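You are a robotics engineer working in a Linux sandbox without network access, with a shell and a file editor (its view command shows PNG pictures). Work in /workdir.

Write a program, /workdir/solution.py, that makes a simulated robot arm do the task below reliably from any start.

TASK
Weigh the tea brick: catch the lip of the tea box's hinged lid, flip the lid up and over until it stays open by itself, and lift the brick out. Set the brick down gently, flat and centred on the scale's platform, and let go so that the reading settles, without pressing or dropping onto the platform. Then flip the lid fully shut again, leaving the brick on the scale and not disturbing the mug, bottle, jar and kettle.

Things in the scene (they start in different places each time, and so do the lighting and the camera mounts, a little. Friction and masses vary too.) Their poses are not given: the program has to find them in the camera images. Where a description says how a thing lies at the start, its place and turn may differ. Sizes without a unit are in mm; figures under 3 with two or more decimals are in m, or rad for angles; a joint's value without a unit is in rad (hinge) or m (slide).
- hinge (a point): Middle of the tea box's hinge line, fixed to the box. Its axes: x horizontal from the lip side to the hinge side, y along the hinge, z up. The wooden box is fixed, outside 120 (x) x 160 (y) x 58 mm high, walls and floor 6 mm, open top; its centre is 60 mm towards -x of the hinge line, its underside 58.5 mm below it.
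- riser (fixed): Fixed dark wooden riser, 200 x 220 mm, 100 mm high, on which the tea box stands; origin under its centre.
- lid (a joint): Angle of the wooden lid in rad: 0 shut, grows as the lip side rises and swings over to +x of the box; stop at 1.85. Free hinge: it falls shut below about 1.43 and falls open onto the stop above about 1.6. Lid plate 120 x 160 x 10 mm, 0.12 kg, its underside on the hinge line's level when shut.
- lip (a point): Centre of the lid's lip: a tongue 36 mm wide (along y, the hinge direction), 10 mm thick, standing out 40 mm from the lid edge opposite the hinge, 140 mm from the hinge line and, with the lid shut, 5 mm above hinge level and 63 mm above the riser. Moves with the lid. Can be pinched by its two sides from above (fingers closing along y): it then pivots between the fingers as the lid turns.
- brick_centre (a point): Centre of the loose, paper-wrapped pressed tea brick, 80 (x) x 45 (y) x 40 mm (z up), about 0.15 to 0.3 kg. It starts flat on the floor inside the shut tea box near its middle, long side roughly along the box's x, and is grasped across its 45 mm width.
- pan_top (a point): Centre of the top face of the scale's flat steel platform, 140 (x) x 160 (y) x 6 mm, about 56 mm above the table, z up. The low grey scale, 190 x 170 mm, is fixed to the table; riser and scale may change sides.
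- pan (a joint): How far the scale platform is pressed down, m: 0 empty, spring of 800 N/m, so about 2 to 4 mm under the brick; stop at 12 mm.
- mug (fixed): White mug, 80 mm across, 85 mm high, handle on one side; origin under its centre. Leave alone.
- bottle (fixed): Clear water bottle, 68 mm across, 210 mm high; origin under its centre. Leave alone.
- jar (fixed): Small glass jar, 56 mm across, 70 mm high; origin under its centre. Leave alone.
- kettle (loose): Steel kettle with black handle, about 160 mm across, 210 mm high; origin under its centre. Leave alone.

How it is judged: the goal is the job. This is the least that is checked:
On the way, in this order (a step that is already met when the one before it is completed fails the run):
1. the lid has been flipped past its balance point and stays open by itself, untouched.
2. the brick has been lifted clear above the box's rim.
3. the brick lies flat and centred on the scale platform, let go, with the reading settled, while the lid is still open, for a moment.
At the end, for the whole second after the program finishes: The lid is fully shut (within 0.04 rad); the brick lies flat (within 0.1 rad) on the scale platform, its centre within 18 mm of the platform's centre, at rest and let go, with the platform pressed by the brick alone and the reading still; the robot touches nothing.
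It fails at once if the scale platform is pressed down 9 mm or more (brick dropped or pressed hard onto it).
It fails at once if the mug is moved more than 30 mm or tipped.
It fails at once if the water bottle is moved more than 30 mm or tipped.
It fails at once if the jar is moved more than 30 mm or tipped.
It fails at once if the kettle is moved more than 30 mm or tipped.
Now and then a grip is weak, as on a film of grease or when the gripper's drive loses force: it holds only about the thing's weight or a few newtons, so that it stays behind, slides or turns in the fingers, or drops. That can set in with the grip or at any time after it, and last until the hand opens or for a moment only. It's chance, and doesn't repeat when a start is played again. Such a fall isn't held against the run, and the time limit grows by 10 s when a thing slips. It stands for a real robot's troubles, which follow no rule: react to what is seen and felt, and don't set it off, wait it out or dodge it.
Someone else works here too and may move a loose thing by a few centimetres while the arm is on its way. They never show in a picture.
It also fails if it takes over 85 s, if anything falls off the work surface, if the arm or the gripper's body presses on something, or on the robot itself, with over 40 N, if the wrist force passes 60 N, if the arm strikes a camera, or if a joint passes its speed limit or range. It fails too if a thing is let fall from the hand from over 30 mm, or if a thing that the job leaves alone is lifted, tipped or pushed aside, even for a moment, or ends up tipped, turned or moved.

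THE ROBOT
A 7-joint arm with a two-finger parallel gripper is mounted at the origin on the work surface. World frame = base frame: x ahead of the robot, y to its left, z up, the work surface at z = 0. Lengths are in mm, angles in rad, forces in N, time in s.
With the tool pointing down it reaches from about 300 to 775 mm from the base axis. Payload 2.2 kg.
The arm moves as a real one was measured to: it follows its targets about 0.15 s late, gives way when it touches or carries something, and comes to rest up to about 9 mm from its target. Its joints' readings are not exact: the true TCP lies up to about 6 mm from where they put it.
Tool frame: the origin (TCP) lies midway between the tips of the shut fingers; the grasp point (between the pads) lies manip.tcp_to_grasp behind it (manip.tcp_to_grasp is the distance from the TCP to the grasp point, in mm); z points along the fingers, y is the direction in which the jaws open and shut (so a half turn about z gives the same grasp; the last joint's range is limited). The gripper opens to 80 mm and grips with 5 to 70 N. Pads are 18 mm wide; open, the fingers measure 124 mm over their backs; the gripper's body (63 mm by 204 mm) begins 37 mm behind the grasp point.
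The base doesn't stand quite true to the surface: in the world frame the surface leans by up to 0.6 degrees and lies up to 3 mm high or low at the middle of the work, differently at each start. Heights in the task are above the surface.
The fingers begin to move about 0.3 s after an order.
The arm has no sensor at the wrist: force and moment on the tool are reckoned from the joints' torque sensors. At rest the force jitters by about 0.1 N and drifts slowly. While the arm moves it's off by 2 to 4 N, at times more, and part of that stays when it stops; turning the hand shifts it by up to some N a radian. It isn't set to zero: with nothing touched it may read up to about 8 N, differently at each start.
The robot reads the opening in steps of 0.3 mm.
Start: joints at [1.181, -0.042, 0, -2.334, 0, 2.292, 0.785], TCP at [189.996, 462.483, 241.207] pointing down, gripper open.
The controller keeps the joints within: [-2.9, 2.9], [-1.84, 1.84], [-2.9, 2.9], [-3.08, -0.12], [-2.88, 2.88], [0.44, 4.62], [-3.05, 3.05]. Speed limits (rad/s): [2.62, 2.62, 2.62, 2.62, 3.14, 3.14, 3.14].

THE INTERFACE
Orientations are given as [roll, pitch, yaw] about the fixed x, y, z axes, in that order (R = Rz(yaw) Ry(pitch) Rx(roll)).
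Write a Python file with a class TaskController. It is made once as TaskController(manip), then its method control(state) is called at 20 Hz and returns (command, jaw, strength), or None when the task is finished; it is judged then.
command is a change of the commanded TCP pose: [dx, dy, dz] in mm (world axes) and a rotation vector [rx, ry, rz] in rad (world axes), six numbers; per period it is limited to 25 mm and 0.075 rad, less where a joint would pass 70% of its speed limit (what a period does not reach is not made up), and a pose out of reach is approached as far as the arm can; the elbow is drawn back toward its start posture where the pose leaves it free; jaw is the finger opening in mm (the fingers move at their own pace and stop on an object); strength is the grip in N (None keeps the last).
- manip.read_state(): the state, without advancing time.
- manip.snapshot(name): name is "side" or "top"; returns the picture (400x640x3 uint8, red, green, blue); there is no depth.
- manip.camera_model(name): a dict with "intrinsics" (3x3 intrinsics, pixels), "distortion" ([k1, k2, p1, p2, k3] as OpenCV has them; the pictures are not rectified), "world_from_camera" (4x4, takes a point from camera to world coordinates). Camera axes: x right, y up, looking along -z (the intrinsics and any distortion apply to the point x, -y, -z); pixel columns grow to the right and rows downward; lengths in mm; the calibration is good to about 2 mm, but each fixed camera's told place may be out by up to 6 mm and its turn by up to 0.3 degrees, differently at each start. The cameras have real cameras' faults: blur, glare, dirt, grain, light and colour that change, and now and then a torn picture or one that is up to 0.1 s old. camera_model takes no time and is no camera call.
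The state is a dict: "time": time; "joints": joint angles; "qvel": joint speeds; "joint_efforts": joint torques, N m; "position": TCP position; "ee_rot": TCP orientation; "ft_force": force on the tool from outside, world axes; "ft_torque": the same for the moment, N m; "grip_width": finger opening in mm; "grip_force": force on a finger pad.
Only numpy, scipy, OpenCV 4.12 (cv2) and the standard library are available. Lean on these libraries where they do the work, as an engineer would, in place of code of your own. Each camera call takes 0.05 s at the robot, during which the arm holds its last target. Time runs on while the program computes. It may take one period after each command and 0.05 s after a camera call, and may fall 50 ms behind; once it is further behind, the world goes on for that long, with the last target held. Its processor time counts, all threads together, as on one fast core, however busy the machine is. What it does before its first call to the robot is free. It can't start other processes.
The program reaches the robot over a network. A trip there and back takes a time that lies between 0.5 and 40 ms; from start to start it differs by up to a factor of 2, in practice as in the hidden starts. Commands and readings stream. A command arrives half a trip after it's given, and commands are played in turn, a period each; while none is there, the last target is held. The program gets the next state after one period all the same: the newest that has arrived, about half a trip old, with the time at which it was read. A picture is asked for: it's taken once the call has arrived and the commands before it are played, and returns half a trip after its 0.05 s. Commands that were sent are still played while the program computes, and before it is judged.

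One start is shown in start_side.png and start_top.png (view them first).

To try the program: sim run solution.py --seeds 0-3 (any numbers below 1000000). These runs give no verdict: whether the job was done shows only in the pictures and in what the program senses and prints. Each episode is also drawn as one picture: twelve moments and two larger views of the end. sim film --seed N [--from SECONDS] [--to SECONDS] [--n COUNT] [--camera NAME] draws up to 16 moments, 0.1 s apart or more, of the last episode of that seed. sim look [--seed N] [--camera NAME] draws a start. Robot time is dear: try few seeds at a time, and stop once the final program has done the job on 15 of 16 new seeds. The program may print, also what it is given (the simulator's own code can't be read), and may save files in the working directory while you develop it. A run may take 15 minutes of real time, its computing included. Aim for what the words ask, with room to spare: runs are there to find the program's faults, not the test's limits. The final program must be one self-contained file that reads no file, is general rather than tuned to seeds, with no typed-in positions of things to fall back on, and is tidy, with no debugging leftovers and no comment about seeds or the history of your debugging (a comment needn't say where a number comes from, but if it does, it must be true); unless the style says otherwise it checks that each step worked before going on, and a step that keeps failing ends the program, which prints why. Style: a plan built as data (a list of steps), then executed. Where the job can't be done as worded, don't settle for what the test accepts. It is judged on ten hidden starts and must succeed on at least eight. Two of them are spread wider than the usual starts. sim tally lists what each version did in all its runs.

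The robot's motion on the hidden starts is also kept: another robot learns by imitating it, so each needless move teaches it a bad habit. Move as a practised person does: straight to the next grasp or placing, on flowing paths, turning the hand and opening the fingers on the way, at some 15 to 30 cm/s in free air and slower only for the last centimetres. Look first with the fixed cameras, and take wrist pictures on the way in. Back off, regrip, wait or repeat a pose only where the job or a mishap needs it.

View /workdir/start_side.png

View /workdir/start_top.png

```bash
cd /workdir; ls -la; sim --help; sim run --help; sim look --help; sim film --help; nproc; python3 -V; pip list 2>/dev/null
```

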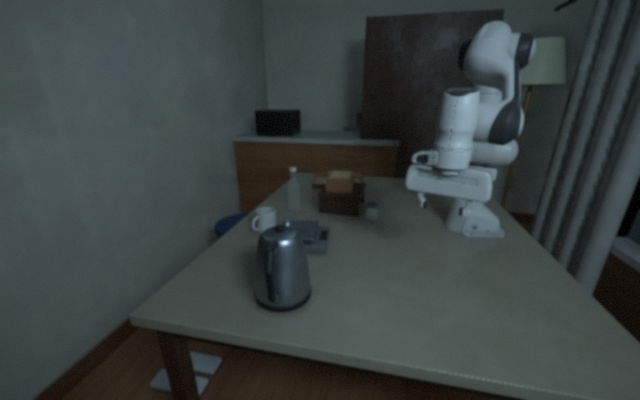

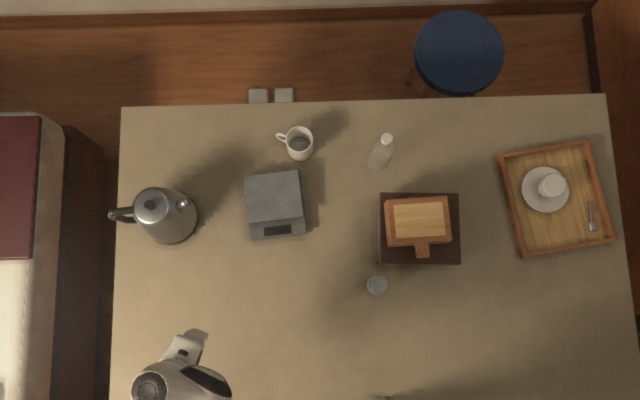

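```text
total 580
drwxr-xr-x  3 agent agent   4096 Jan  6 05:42 .
drwxr-xr-x 23 root  root    4096 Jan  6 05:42 ..
drwxr-xr-x  2 agent agent   4096 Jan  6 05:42 pics
-rw-r--r--  1 agent agent 284735 Jan  1  1970 start_side.png
-rw-r--r--  1 agent agent 294002 Jan  1  1970 start_top.png
usage: sim [-h] {run,look,film,tally} ...

positional arguments:
  {run,look,film,tally}

options:
  -h, --help            show this help message and exit
usage: sim run [-h] [--seeds SEEDS] [--film] program

positional arguments:
  program

options:
  -h, --help     show this help message and exit
  --seeds SEEDS
  --film
usage: sim look [-h] [--seed SEED] [--camera CAMERA]

options:
  -h, --help       show this help message and exit
  --seed SEED
  --camera CAMERA
usage: sim film [-h] [--seed SEED] [--from START] [--to STOP] [--n N]
                [--camera CAMERA]

options:
  -h, --help       show this help message and exit
  --seed SEED
  --from START
  --to STOP
  --n N
  --camera CAMERA
4
Python 3.13.15
```

```bash
cd /workdir; mkdir -p d; cat > grab.py <<'E'
import numpy as np, cv2, time, pickle, os
class TaskController:
    def __init__(s, m):
        s.m=m
        print(dir(m), m.tcp_to_grasp)
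        st=m.read_state(); print(st)
        d={'st':st}
        for n in ('top','side'):
            d[n+'_cam']=m.camera_model(n)
            d[n]=[m.snapshot(n) for i in range(4)]
            print(d[n+'_cam'])
        k=len([f for f in os.listdir('/workdir/d') if f.endswith('pkl')])
        pickle.dump(d,open(f'/workdir/d/g{k}.pkl','wb'))
    def control(s,st): return None
E
sim run grab.py --seeds 0-1; ls d pics; sim tally
```

```text
seed 0: ran (1.77 s)
  peaks (forces smoothed over 0.04 s; joint_speed as a share of its limit): {'wrist_N': 0.02, 'joint_speed': 0.0}
  printed:
    ['IKError', '__class__', '__delattr__', '__dict__', '__dir__', '__doc__', '__eq__', '__format__', '__ge__', '__getattribute__', '__getstate__', '__gt__', '__hash__', '__init__', '__init_subclass__', '__le__', '__lt__', '__module__', '__ne__', '__new__', '__reduce__', '__reduce_ex__', '__repr__', '__setattr__', '__sizeof__', '__str__', '__subclasshook__', '__weakref__', 'camera_model', 'read_state', 'snapshot', 'tcp_to_grasp'] 8.8
    {'time': 0.0, 'joints': array([ 1.18089756e+00, -4.25188284e-02,  1.05067645e-04, -2.33560134e+00,
           -9.37306941e-08,  2.29217739e+00,  7.85404874e-01]), 'qvel': array([-0.00282911, -0.00128744, -0.00217058, -0.00047863,  0.00098232,
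            0.00395541,  0.00088563]), 'joint_efforts': array([  0.50095233, -28.3095361 ,   0.490802  ,  21.20498956,
             0.63596382,   1.94724083,  -0.0790246 ]), 'position': array([189.79014406, 461.98459616, 240.97797363]), 'ee_rot': array([3.14158811e+00, 9.05125654e-04, 1.18099472e+00]), 'ft_force': array([ 1.89180535,  2.22060267, -3.62921687]), 'ft_torque': array([ 0.26543725, -0.465776  , -0.14894258]), 'grip_force': 0.0, 'grip_width': 80.487}
    {'intrinsics': array([[493.22222222,   0.        , 314.94444444],
           [  0.        , 493.22222222, 219.16666667],
           [  0.        ,   0.        ,   1.        ]]), 'distortion': array([0.0107, 0.    , 0.    , 0.    , 0.    ]), 'world_from_camera': array([[-7.29931478e-03,  9.83828670e-01, -1.78963317e-01,
             3.38469377e+02],
           [-9.99963739e-01, -7.96646260e-03, -3.00946706e-03,
             1.48028652e+02],
           [-4.38650454e-03,  1.78934860e-01,  9.83851144e-01,
             1.44477648e+03],
           [ 0.00000000e+00,  0.00000000e+00,  0.00000000e+00,
             1.00000000e+00]])}
    {'intrinsics': array([[291.31111111,   0.        , 319.65555556],
           [  0.        , 291.31111111, 205.47777778],
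           [  0.        ,   0.        ,   1.        ]]), 'distortion': array([0., 0., 0., 0., 0.]), 'world_from_camera': array([[-9.73230027e-01,  9.30985027e-02, -2.10133250e-01,
             3.40206937e+02],
           [-2.29181730e-01, -3.24316255e-01,  9.17766147e-01,
             1.20921452e+03],
           [ 1.72930254e-02,  9.41356274e-01,  3.36970794e-01,
             5.03445249e+02],
           [ 0.00000000e+00,  0.00000000e+00,  0.00000000e+00,
             1.00000000e+00]])}
seed 1: ran (1.78 s)
  peaks (forces smoothed over 0.04 s; joint_speed as a share of its limit): {'wrist_N': 0.03, 'joint_speed': 0.0}
  printed:
    ['IKError', '__class__', '__delattr__', '__dict__', '__dir__', '__doc__', '__eq__', '__format__', '__ge__', '__getattribute__', '__getstate__', '__gt__', '__hash__', '__init__', '__init_subclass__', '__le__', '__lt__', '__module__', '__ne__', '__new__', '__reduce__', '__reduce_ex__', '__repr__', '__setattr__', '__sizeof__', '__str__', '__subclasshook__', '__weakref__', 'camera_model', 'read_state', 'snapshot', 'tcp_to_grasp'] 8.8
    {'time': 0.0, 'joints': array([ 1.18090069e+00, -4.25123257e-02,  1.00782007e-04, -2.33559933e+00,
            8.34124010e-07,  2.29218183e+00,  7.85398825e-01]), 'qvel': array([-0.00242113,  0.00059218,  0.00282421,  0.00273901,  0.00164237,
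            0.00195855,  0.00136384]), 'joint_efforts': array([  0.48756399, -27.20923294,   0.50084551,  22.47122186,
             0.42634216,   2.92872772,  -0.09755602]), 'position': array([189.79102532, 461.98553451, 240.97598114]), 'ee_rot': array([3.14158899e+00, 9.05172990e-04, 1.18099901e+00]), 'ft_force': array([-0.06036814, -3.12615984, -0.96307173]), 'ft_torque': array([-0.1375418 ,  0.03900527, -0.15710802]), 'grip_force': 0.0, 'grip_width': 80.487}
    {'intrinsics': array([[493.22222222,   0.        , 314.94444444],
           [  0.        , 493.22222222, 219.16666667],
           [  0.        ,   0.        ,   1.        ]]), 'distortion': array([0.0107, 0.    , 0.    , 0.    , 0.    ]), 'world_from_camera': array([[-1.98832138e-02,  9.83854222e-01, -1.77863790e-01,
             3.32841808e+02],
           [-9.99792451e-01, -2.03558529e-02, -8.32686106e-04,
             1.67445482e+02],
           [-4.43981088e-03,  1.77810318e-01,  9.84054764e-01,
             1.46508949e+03],
           [ 0.00000000e+00,  0.00000000e+00,  0.00000000e+00,
             1.00000000e+00]])}
    {'intrinsics': array([[291.31111111,   0.        , 319.65555556],
           [  0.        , 291.31111111, 205.47777778],
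           [  0.        ,   0.        ,   1.        ]]), 'distortion': array([0., 0., 0., 0., 0.]), 'world_from_camera': array([[-9.77337333e-01,  6.04968280e-02, -2.02859242e-01,
             3.43911239e+02],
           [-2.11304476e-01, -3.36446925e-01,  9.17689427e-01,
             1.22660886e+03],
           [-1.27340687e-02,  9.39757203e-01,  3.41605391e-01,
             5.10517111e+02],
           [ 0.00000000e+00,  0.00000000e+00,  0.00000000e+00,
             1.00000000e+00]])}
2 run
d:
g0.pkl
g1.pkl

pics:
version 1, grab.py: 2 runs, on seeds 0-1; peak wrist force 0 N, highest fall 0 mm, largest shift of a thing to be left alone 0 mm
The program as it stands hasn't run.
```

```bash
cd /workdir; sed -i '/print/d; s/st=m.read_state()/st=m.read_state()/' grab.py; sed -i 's/        d={.st.:st}/        d={"st":m.read_state()}/' grab.py; sed -i 's/range(4)/range(3)/' grab.py; sim run grab.py --seeds 2-15 | grep -v peaks; cat > mont.py <<'E'
import pickle,cv2,numpy as np
for n in ('top','side'):
    ims=[pickle.load(open(f'd/g{k}.pkl','rb'))[n][0] for k in range(16)]
    if n=='top': ims=[i[50:370,80:600] for i in ims]
    else: ims=[cv2.resize(i[130:320,200:510],(520,320)) for i in ims]
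    cv2.imwrite(f'd/m_{n}.png',np.vstack([np.hstack(ims[r*4:r*4+4]) for r in range(4)])[...,::-1])
E
python3 mont.py; ls d pics
```

View /workdir/d/m_top.png

View /workdir/d/m_side.png

```text
seed 2: ran (1.67 s)
seed 3: ran (1.67 s)
seed 4: ran (1.67 s)
seed 5: ran (1.68 s)
seed 6: ran (1.69 s)
seed 7: ran (1.67 s)
seed 8: ran (1.67 s)
seed 9: ran (1.68 s)
seed 10: ran (1.65 s)
seed 11: ran (1.67 s)
seed 12: ran (1.68 s)
seed 13: ran (1.68 s)
seed 14: ran (1.67 s)
seed 15: ran (1.67 s)
14 run
d:
g0.pkl
g1.pkl
g10.pkl
g11.pkl
g12.pkl
g13.pkl
g14.pkl
g15.pkl
g2.pkl
g3.pkl
g4.pkl
g5.pkl
g6.pkl
g7.pkl
g8.pkl
g9.pkl
m_side.png
m_top.png

pics:
```

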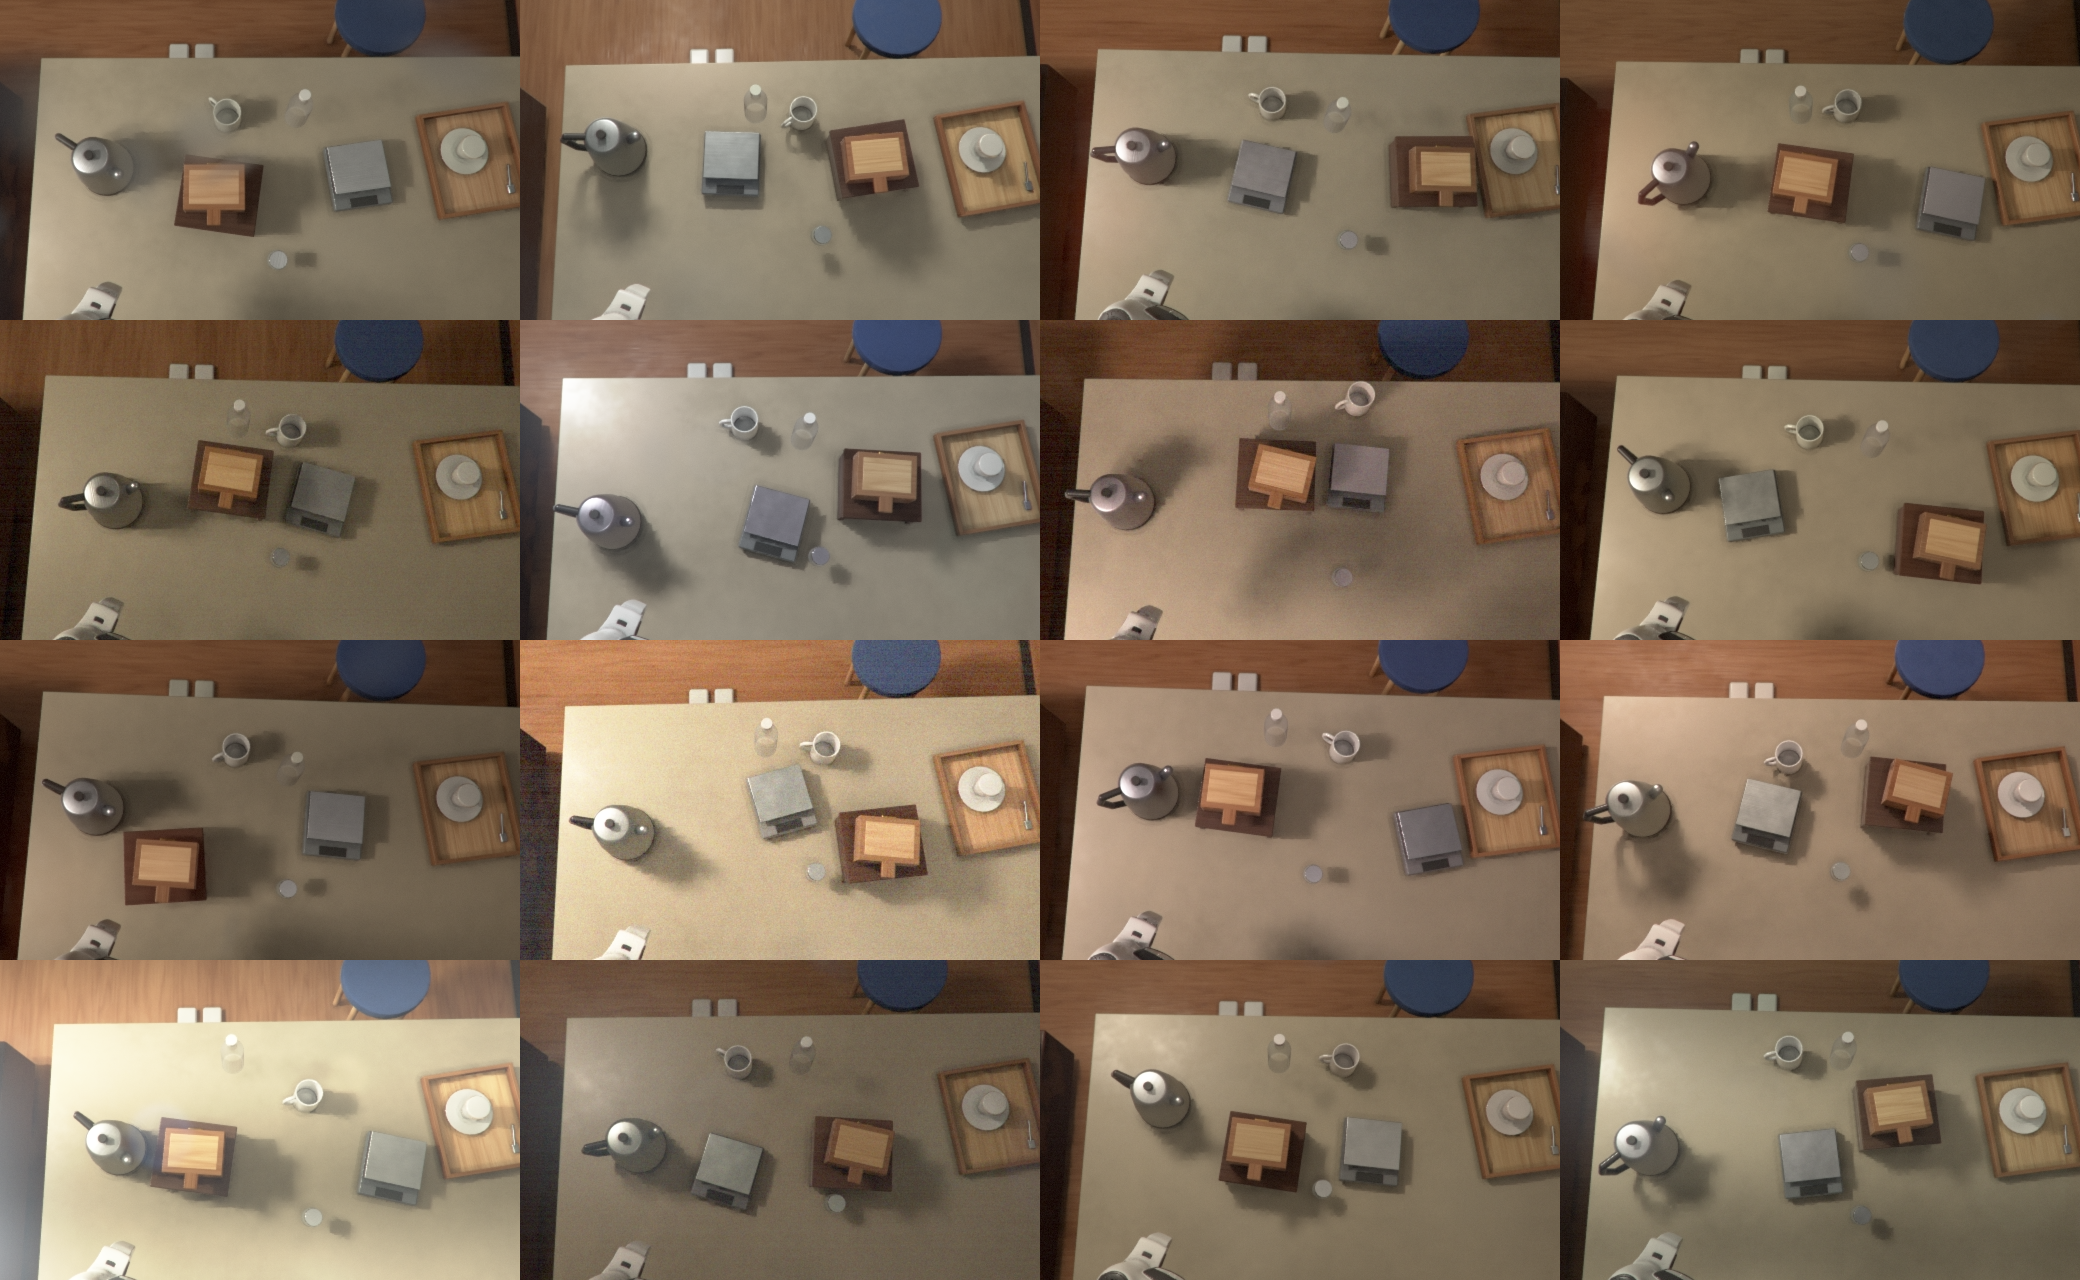

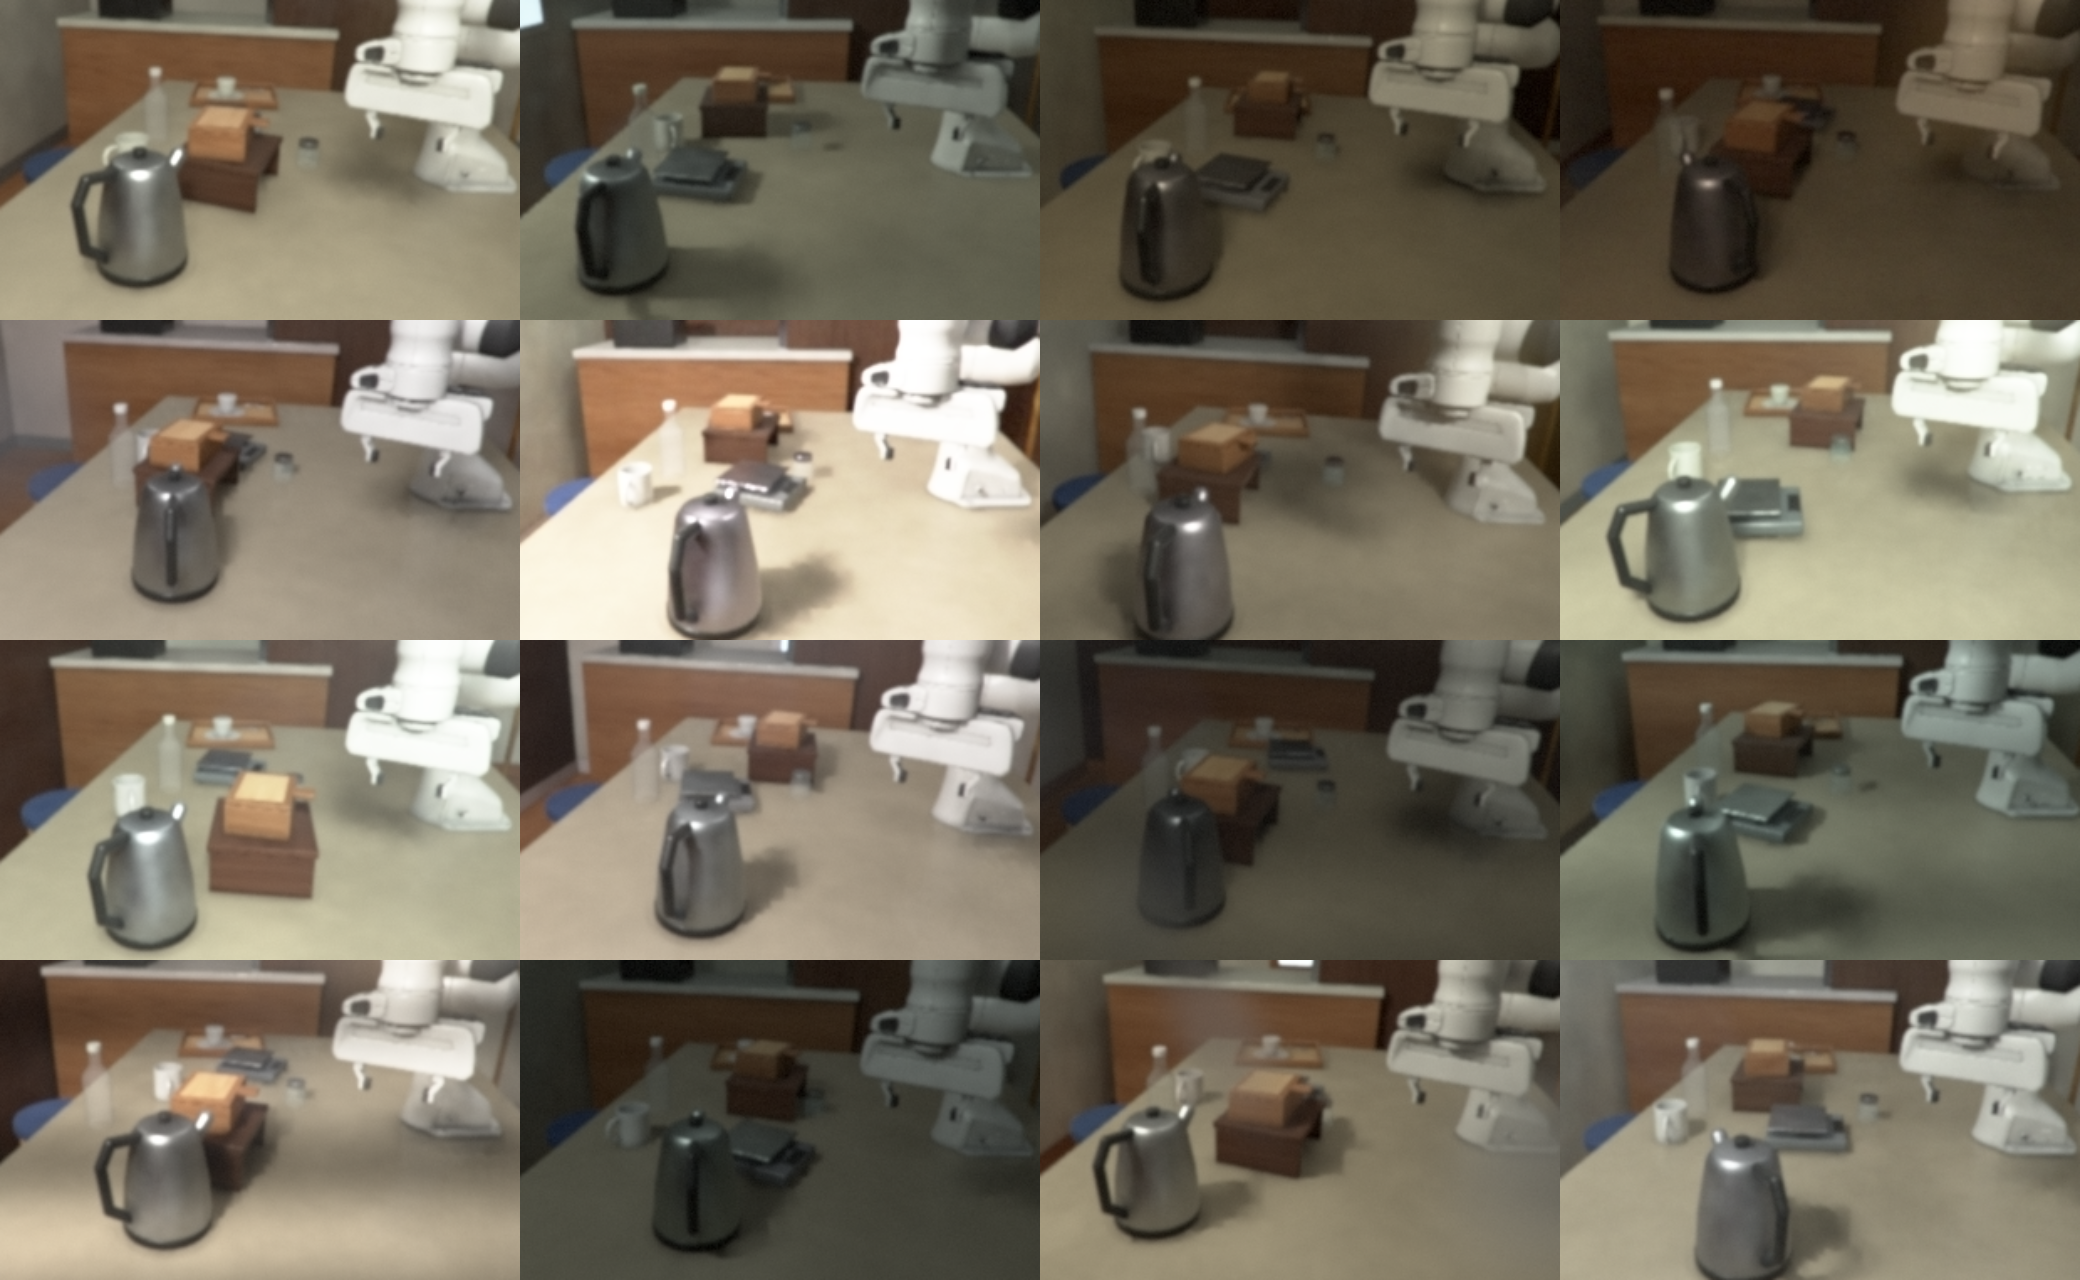

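```bash
cd /workdir; cat > rect.py <<'E'
import pickle,cv2,numpy as np
def proj(cam,P):
    T=np.linalg.inv(cam['world_from_camera']); p=(P@T[:3,:3].T+T[:3,3])*[1,-1,-1]
    x=p[...,:2]/p[...,2:]; r2=(x**2).sum(-1,keepdims=True); x=x*(1+cam['distortion'][0]*r2)
    K=cam['intrinsics']; return x*[K[0,0],K[1,1]]+K[:2,2]
def rect(im,cam,z,x0,x1,y0,y1,s):
    X,Y=np.meshgrid(np.arange(x1,x0,-s),np.arange(y1,y0,-s),indexing='ij')
    uv=proj(cam,np.dstack([X,Y,np.full(X.shape,z)])).astype(np.float32)
    return cv2.remap(im,uv[...,0],uv[...,1],cv2.INTER_CUBIC)
if __name__=='__main__':
    o=[]
    for k in (0,5,9,13):
        d=pickle.load(open(f'd/g{k}.pkl','rb'))
        im=np.mean(d['top'],0).astype(np.uint8)
        r=rect(im,d['top_cam'],168,320,720,-400,400,0.8).astype(float)
        o.append(np.clip(r*130/r.mean(),0,255).astype(np.uint8))
    cv2.imwrite('d/r.png',np.vstack([np.hstack(o[:2]),np.hstack(o[2:])])[...,::-1])
E
python3 rect.py
```

View /workdir/d/r.png

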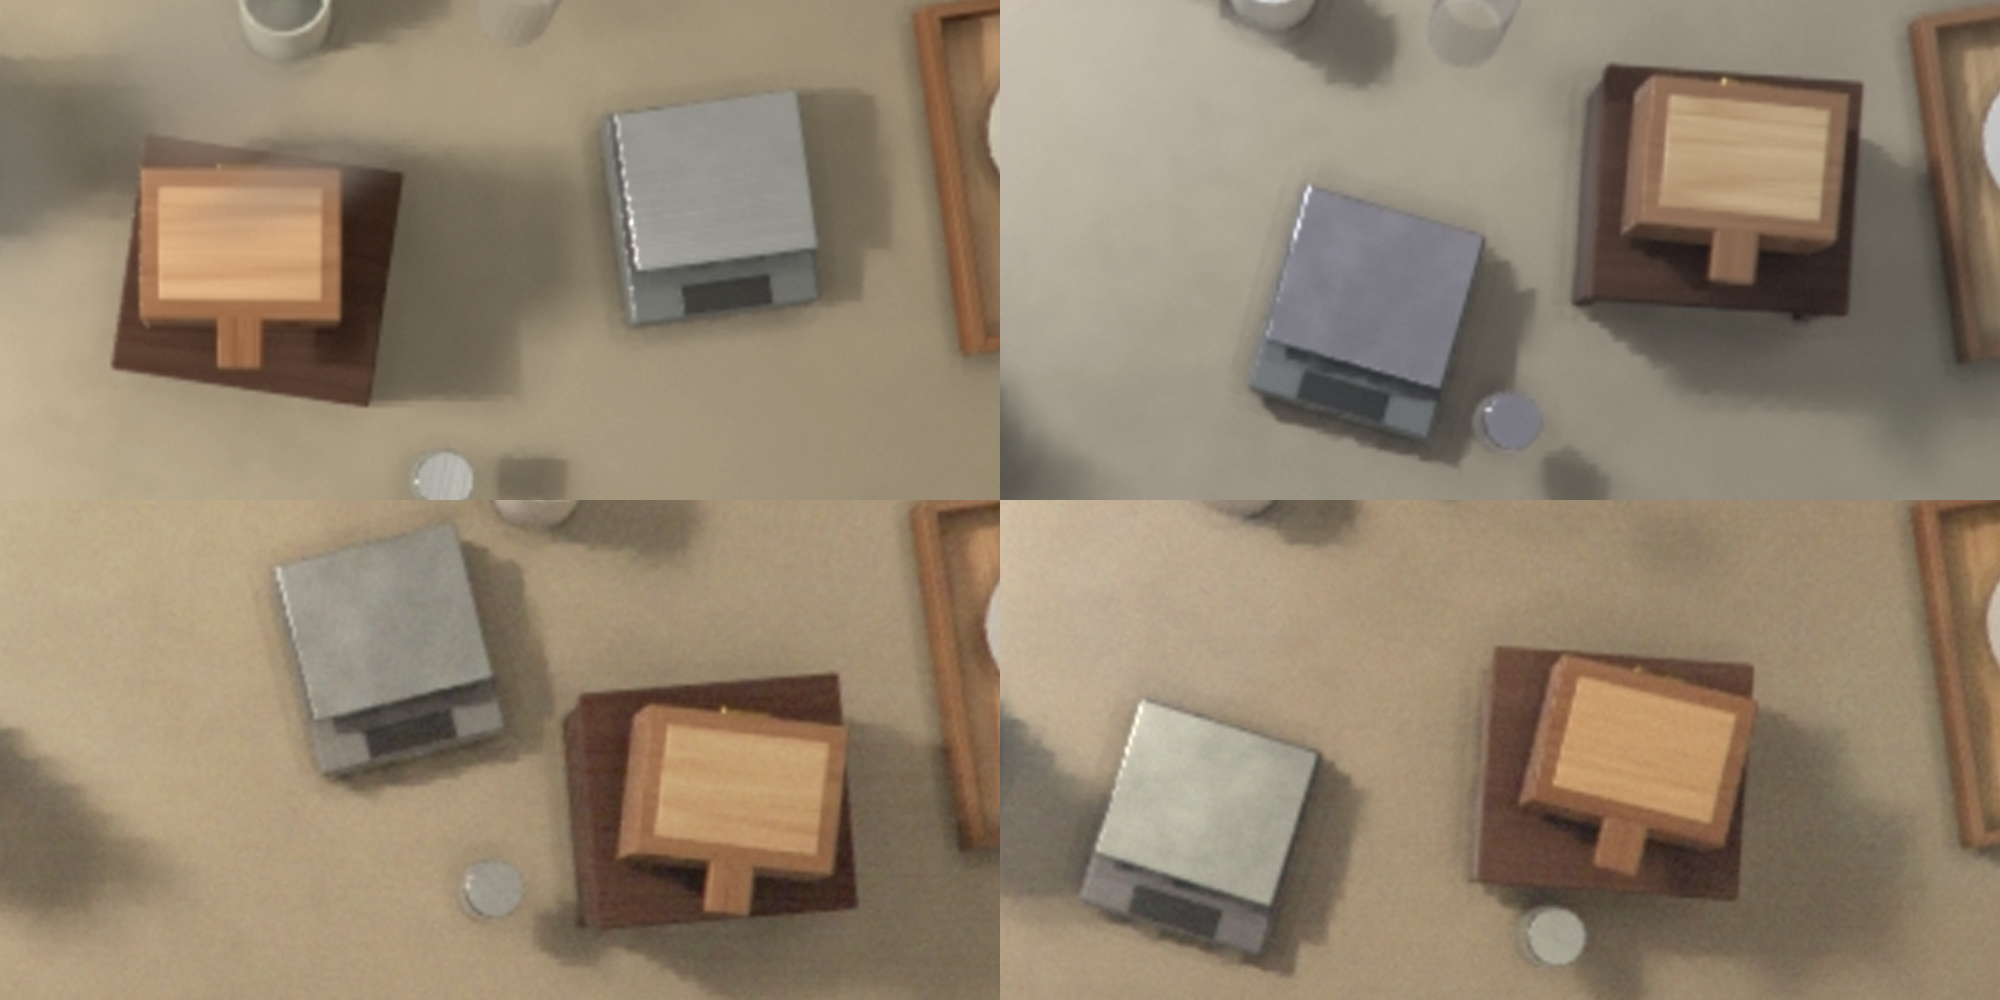

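```bash
cd /workdir; cat > vis.py <<'E'
import cv2
import numpy as np

cv2.setNumThreads(1)

def turn(yaw):
    c, s = np.cos(yaw), np.sin(yaw)
    return np.array([[c, -s, 0], [s, c, 0], [0, 0, 1.0]])

def rim(x0, x1, y0, y1, z, sign=0, weight=1.0):
    return [(0, x0, y0, y1, z, sign, weight), (0, x1, y0, y1, z, -sign, weight),
            (1, y0, x0, x1, z, sign, weight), (1, y1, x0, x1, z, -sign, weight)]

class View:
    def __init__(self, picture, camera):
        K = camera["intrinsics"]
        rgb = cv2.undistort(picture.astype(np.float32), K, np.asarray(camera["distortion"]))
        self.rgb = rgb
        log = np.log(cv2.GaussianBlur(rgb, (0, 0), 0.6) + 8.0)
        self.img = cv2.transform(log, np.array([[.33, .34, .33], [2, -2, 0], [1, 1, -2]]))
        self.P = K @ np.diag([1, -1, -1]) @ np.linalg.inv(camera["world_from_camera"])[:3]

    def plan(self, centre, yaw, z, half, step, img=None):
        R = turn(yaw)
        corner = np.r_[centre[:2], z] - R @ [half[0] * step, half[1] * step, 0]
        M = np.c_[np.r_[R[:, 1] * step, 0], np.r_[R[:, 0] * step, 0], np.r_[corner, 1]]
        return cv2.warpPerspective(self.img if img is None else img, self.P @ M, (2 * half[1] + 1, 2 * half[0] + 1),
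                                   flags=cv2.INTER_LINEAR | cv2.WARP_INVERSE_MAP, borderMode=cv2.BORDER_REPLICATE)

    def match(self, edges, centre, yaws, span, step):
        pad = int(max(abs(v) for e in edges for v in e[1:4]) / step) + 3
        n = [int(s / step) for s in span]
        best = (-9, None, None)
        for yaw in yaws:
            grad = {}
            for z in {e[4] for e in edges}:
                im = self.plan(centre, yaw, z, (n[0] + pad, n[1] + pad), step)
                grad[z] = [cv2.Sobel(im, -1, a, 1 - a, ksize=1, scale=0.5 / step) for a in (0, 1)]
            total, weights = 0, 0
            for axis, at, lo, hi, z, sign, weight in edges:
                length = int((hi - lo) * 0.9 / step) | 1
                g = cv2.blur(grad[z][axis], (length, 1) if axis == 0 else (1, length))
                mid = (at, (lo + hi) / 2) if axis == 0 else ((lo + hi) / 2, at)
                g = g[..., 0] * sign if sign else np.sqrt(cv2.transform(g * g, np.ones((1, 3))))
                g = cv2.getRectSubPix(g, (2 * n[1] + 1, 2 * n[0] + 1), (n[1] + pad + mid[1] / step, n[0] + pad + mid[0] / step))
                total = total + weight * g / (np.abs(g) + 0.02)
                weights += weight
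            _, score, _, (j, i) = cv2.minMaxLoc(total / weights)
            if score > best[0]:
                best = (score, centre[:2] + (turn(yaw) @ [(i - n[0]) * step, (j - n[1]) * step, 0])[:2], yaw)
        return best

    def find(self, edges, centre, yaws, span, step=4.0):
        score, xy, yaw = self.match(edges, np.asarray(centre, float), yaws, span, step)
        return self.match(edges, xy, yaw + np.linspace(-0.06, 0.06, 13), (6, 6), 1.0)

LID = rim(-106, -14, -66, 66, 168.5, 1) + [(0,-160,-18,18,168.5,1,.7),(1,-18,-160,-128,168.5,1,.7),(1,18,-160,-128,168.5,-1,.7),(0,0,-80,80,168.5,-1,.7)]
PAN = rim(-70, 70, -80, 80, 56)
SCALE = PAN + rim(-112, -86, -36, 36, 32, -1, .6)
E
cat > t1.py <<'E'
from vis import *
import pickle,time,glob
A=[];B=[];C=[]
for k in range(len(glob.glob('d/g*.pkl'))):
    d=pickle.load(open(f'd/g{k}.pkl','rb'))
    t=time.time()
    v=View(np.median(d['top'],0),d['top_cam'])
    b=v.find(LID,(560,0),np.arange(-.7,.71,.07),(300,480))
    s=v.find(SCALE,(560,0),np.arange(-.7,.71,.07),(300,480))
    print(k,'%.2f'%(time.time()-t),np.round(np.r_[b[0],b[1],b[2]],2),np.round(np.r_[s[0],s[1],s[2]],2))
    for L,(sc,xy,yaw),z,off in ((A,b,168.5,-70),(B,s,56,-20),(C,s,32,-20)):
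        im=v.plan(xy+turn(yaw)[:2,0]*off,yaw,z,(120,120),1,v.rgb); L.append(im*120/im.mean())
def dr(im,E,off):
    im=np.clip(im,0,255).astype(np.uint8).copy()
    for a,at,lo,hi,*_ in E:
        for u in np.arange(lo,hi,6):
            x,y=(at,u) if a==0 else (u,at)
            im[int(round(x-off+120)),int(round(y+120))]=(0,255,0)
    return im
rows=[np.hstack([dr(i,E,o) for i in L[r:r+8]]) for L,E,o in ((A,LID,-70),(B,PAN,-20)) for r in (0,8)]
m=np.hstack([cv2.resize(np.clip(np.mean(L,0),0,255).astype(np.uint8),(640,640)) for L in (A,B,C)])
o=np.vstack(rows); cv2.imwrite('d/o.png',np.vstack([o[:,:1920],m])[...,::-1])
np.set_printoptions(linewidth=200,suppress=True)
for L,off in ((A,-70),(B,-20),(C,-20)):
    g=np.mean(L,0).mean(2)
    from scipy.signal import find_peaks
    for nm,p,o in (('x',g[:,108:132].mean(1),off),('y',g[100:160].mean(0),0),('y2',g[32:48].mean(0),0)):
        dd=np.gradient(p); i,_=find_peaks(abs(dd),height=1.2); print(nm,[(int(a-120+o),round(float(dd[a]),1)) for a in i])
E
python3 t1.py
```

View /workdir/d/o.png

```text
0 0.64 [  0.72 585.   208.     0.  ] [ 7.4000e-01  5.9738e+02 -2.0073e+02  1.6000e-01]
1 0.72 [ 7.4000e-01  6.6003e+02 -1.5439e+02  6.0000e-02] [ 6.9000e-01  6.3277e+02  2.3749e+02 -6.0000e-02]
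2 0.80 [ 7.7000e-01  6.2298e+02 -2.7698e+02 -2.0000e-02] [ 7.3000e-01  5.7369e+02  2.1284e+02 -1.9000e-01]
3 0.73 [ 7.5000e-01  6.1229e+02  1.3500e+02 -1.6000e-01] [ 7.3000e-01  5.2147e+02 -2.8632e+02 -1.8000e-01]
4 0.73 [ 7.8000e-01  6.8145e+02  1.5963e+02 -1.5000e-01] [ 7.4000e-01  5.9441e+02 -1.0462e+02 -2.6000e-01]
5 0.76 [ 7.5000e-01  6.5411e+02 -2.0107e+02 -1.0000e-01] [ 7.0000e-01  5.0605e+02  9.4620e+01 -2.7000e-01]
6 0.59 [ 7.6000e-01  6.8323e+02  1.1790e+02 -2.3000e-01] [ 7.600e-01  6.585e+02 -9.614e+01 -9.000e-02]
7 0.74 [ 7.6000e-01  5.0159e+02 -2.4525e+02 -1.9000e-01] [7.4000e-01 5.6376e+02 3.0856e+02 2.1000e-01]
8 0.74 [ 7.0000e-01  4.8444e+02  3.2404e+02 -5.0000e-02] [ 7.6000e-01  5.7473e+02 -1.4739e+02 -7.0000e-02]
9 0.47 [ 7.5000e-01  5.4805e+02 -1.9928e+02 -1.2000e-01] [7.2000e-01 6.4844e+02 8.6800e+01 2.6000e-01]
10 0.48 [ 7.4000e-01  6.6757e+02  2.6211e+02 -8.0000e-02] [ 7.5000e-01  5.1629e+02 -2.9868e+02  2.2000e-01]
11 0.51 [ 7.7000e-01  6.9164e+02 -1.8979e+02 -2.6000e-01] [ 7.5000e-01  5.9452e+02  2.3392e+02 -2.3000e-01]
12 0.45 [ 6.8000e-01  5.6474e+02  2.8235e+02 -8.0000e-02] [ 6.5000e-01  4.9305e+02 -2.8531e+02 -2.1000e-01]
13 0.50 [ 7.5000e-01  5.7824e+02 -1.2969e+02 -2.5000e-01] [ 7.3000e-01  4.8817e+02  2.4229e+02 -2.9000e-01]
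14 0.48 [ 7.6000e-01  5.7913e+02  2.1547e+02 -1.1000e-01] [ 7.2000e-01  5.3976e+02 -1.0283e+02 -8.0000e-02]
15 0.48 [ 7.7000e-01  6.8034e+02 -1.0928e+02  1.7000e-01] [7.0000e-01 4.9446e+02 1.1397e+02 1.4000e-01]
x [(-177, -2.9), (-166, -2.1), (-160, 8.7), (-105, 10.7), (-15, -10.7), (1, -8.7), (13, 3.5), (28, 3.9)]
y [(-108, -1.2), (-91, -2.0), (-80, 10.7), (-65, 11.4), (65, -12.8), (76, 1.2), (80, -6.6), (92, -2.8), (107, 1.3)]
y2 [(-116, -1.4), (-111, -1.3), (-102, -1.8), (-18, 10.3), (13, 2.1), (18, -14.8), (91, 1.8), (104, 1.9)]
x [(-138, -2.1), (-124, -2.7), (-114, -4.6), (-88, 5.5), (-77, -2.0), (-70, 13.7), (68, -4.3), (74, 1.2)]
y [(-79, 10.7), (76, 2.4), (80, -12.4), (86, 3.4)]
y2 [(-118, -2.0), (-80, 2.5), (-75, 2.0), (-39, -4.5), (-35, -4.4), (43, 5.1), (102, 1.2)]
x [(-136, -2.2), (-123, -2.3), (-111, -5.2), (-86, 5.9), (-75, -1.5), (-67, 11.4), (71, -2.7)]
y [(-80, 6.0), (70, 1.9), (76, -6.3), (82, -1.6), (105, 1.2)]
y2 [(-80, 5.7), (-40, -9.6), (39, 8.4), (80, 2.7), (85, -2.0), (95, 1.3)]
```

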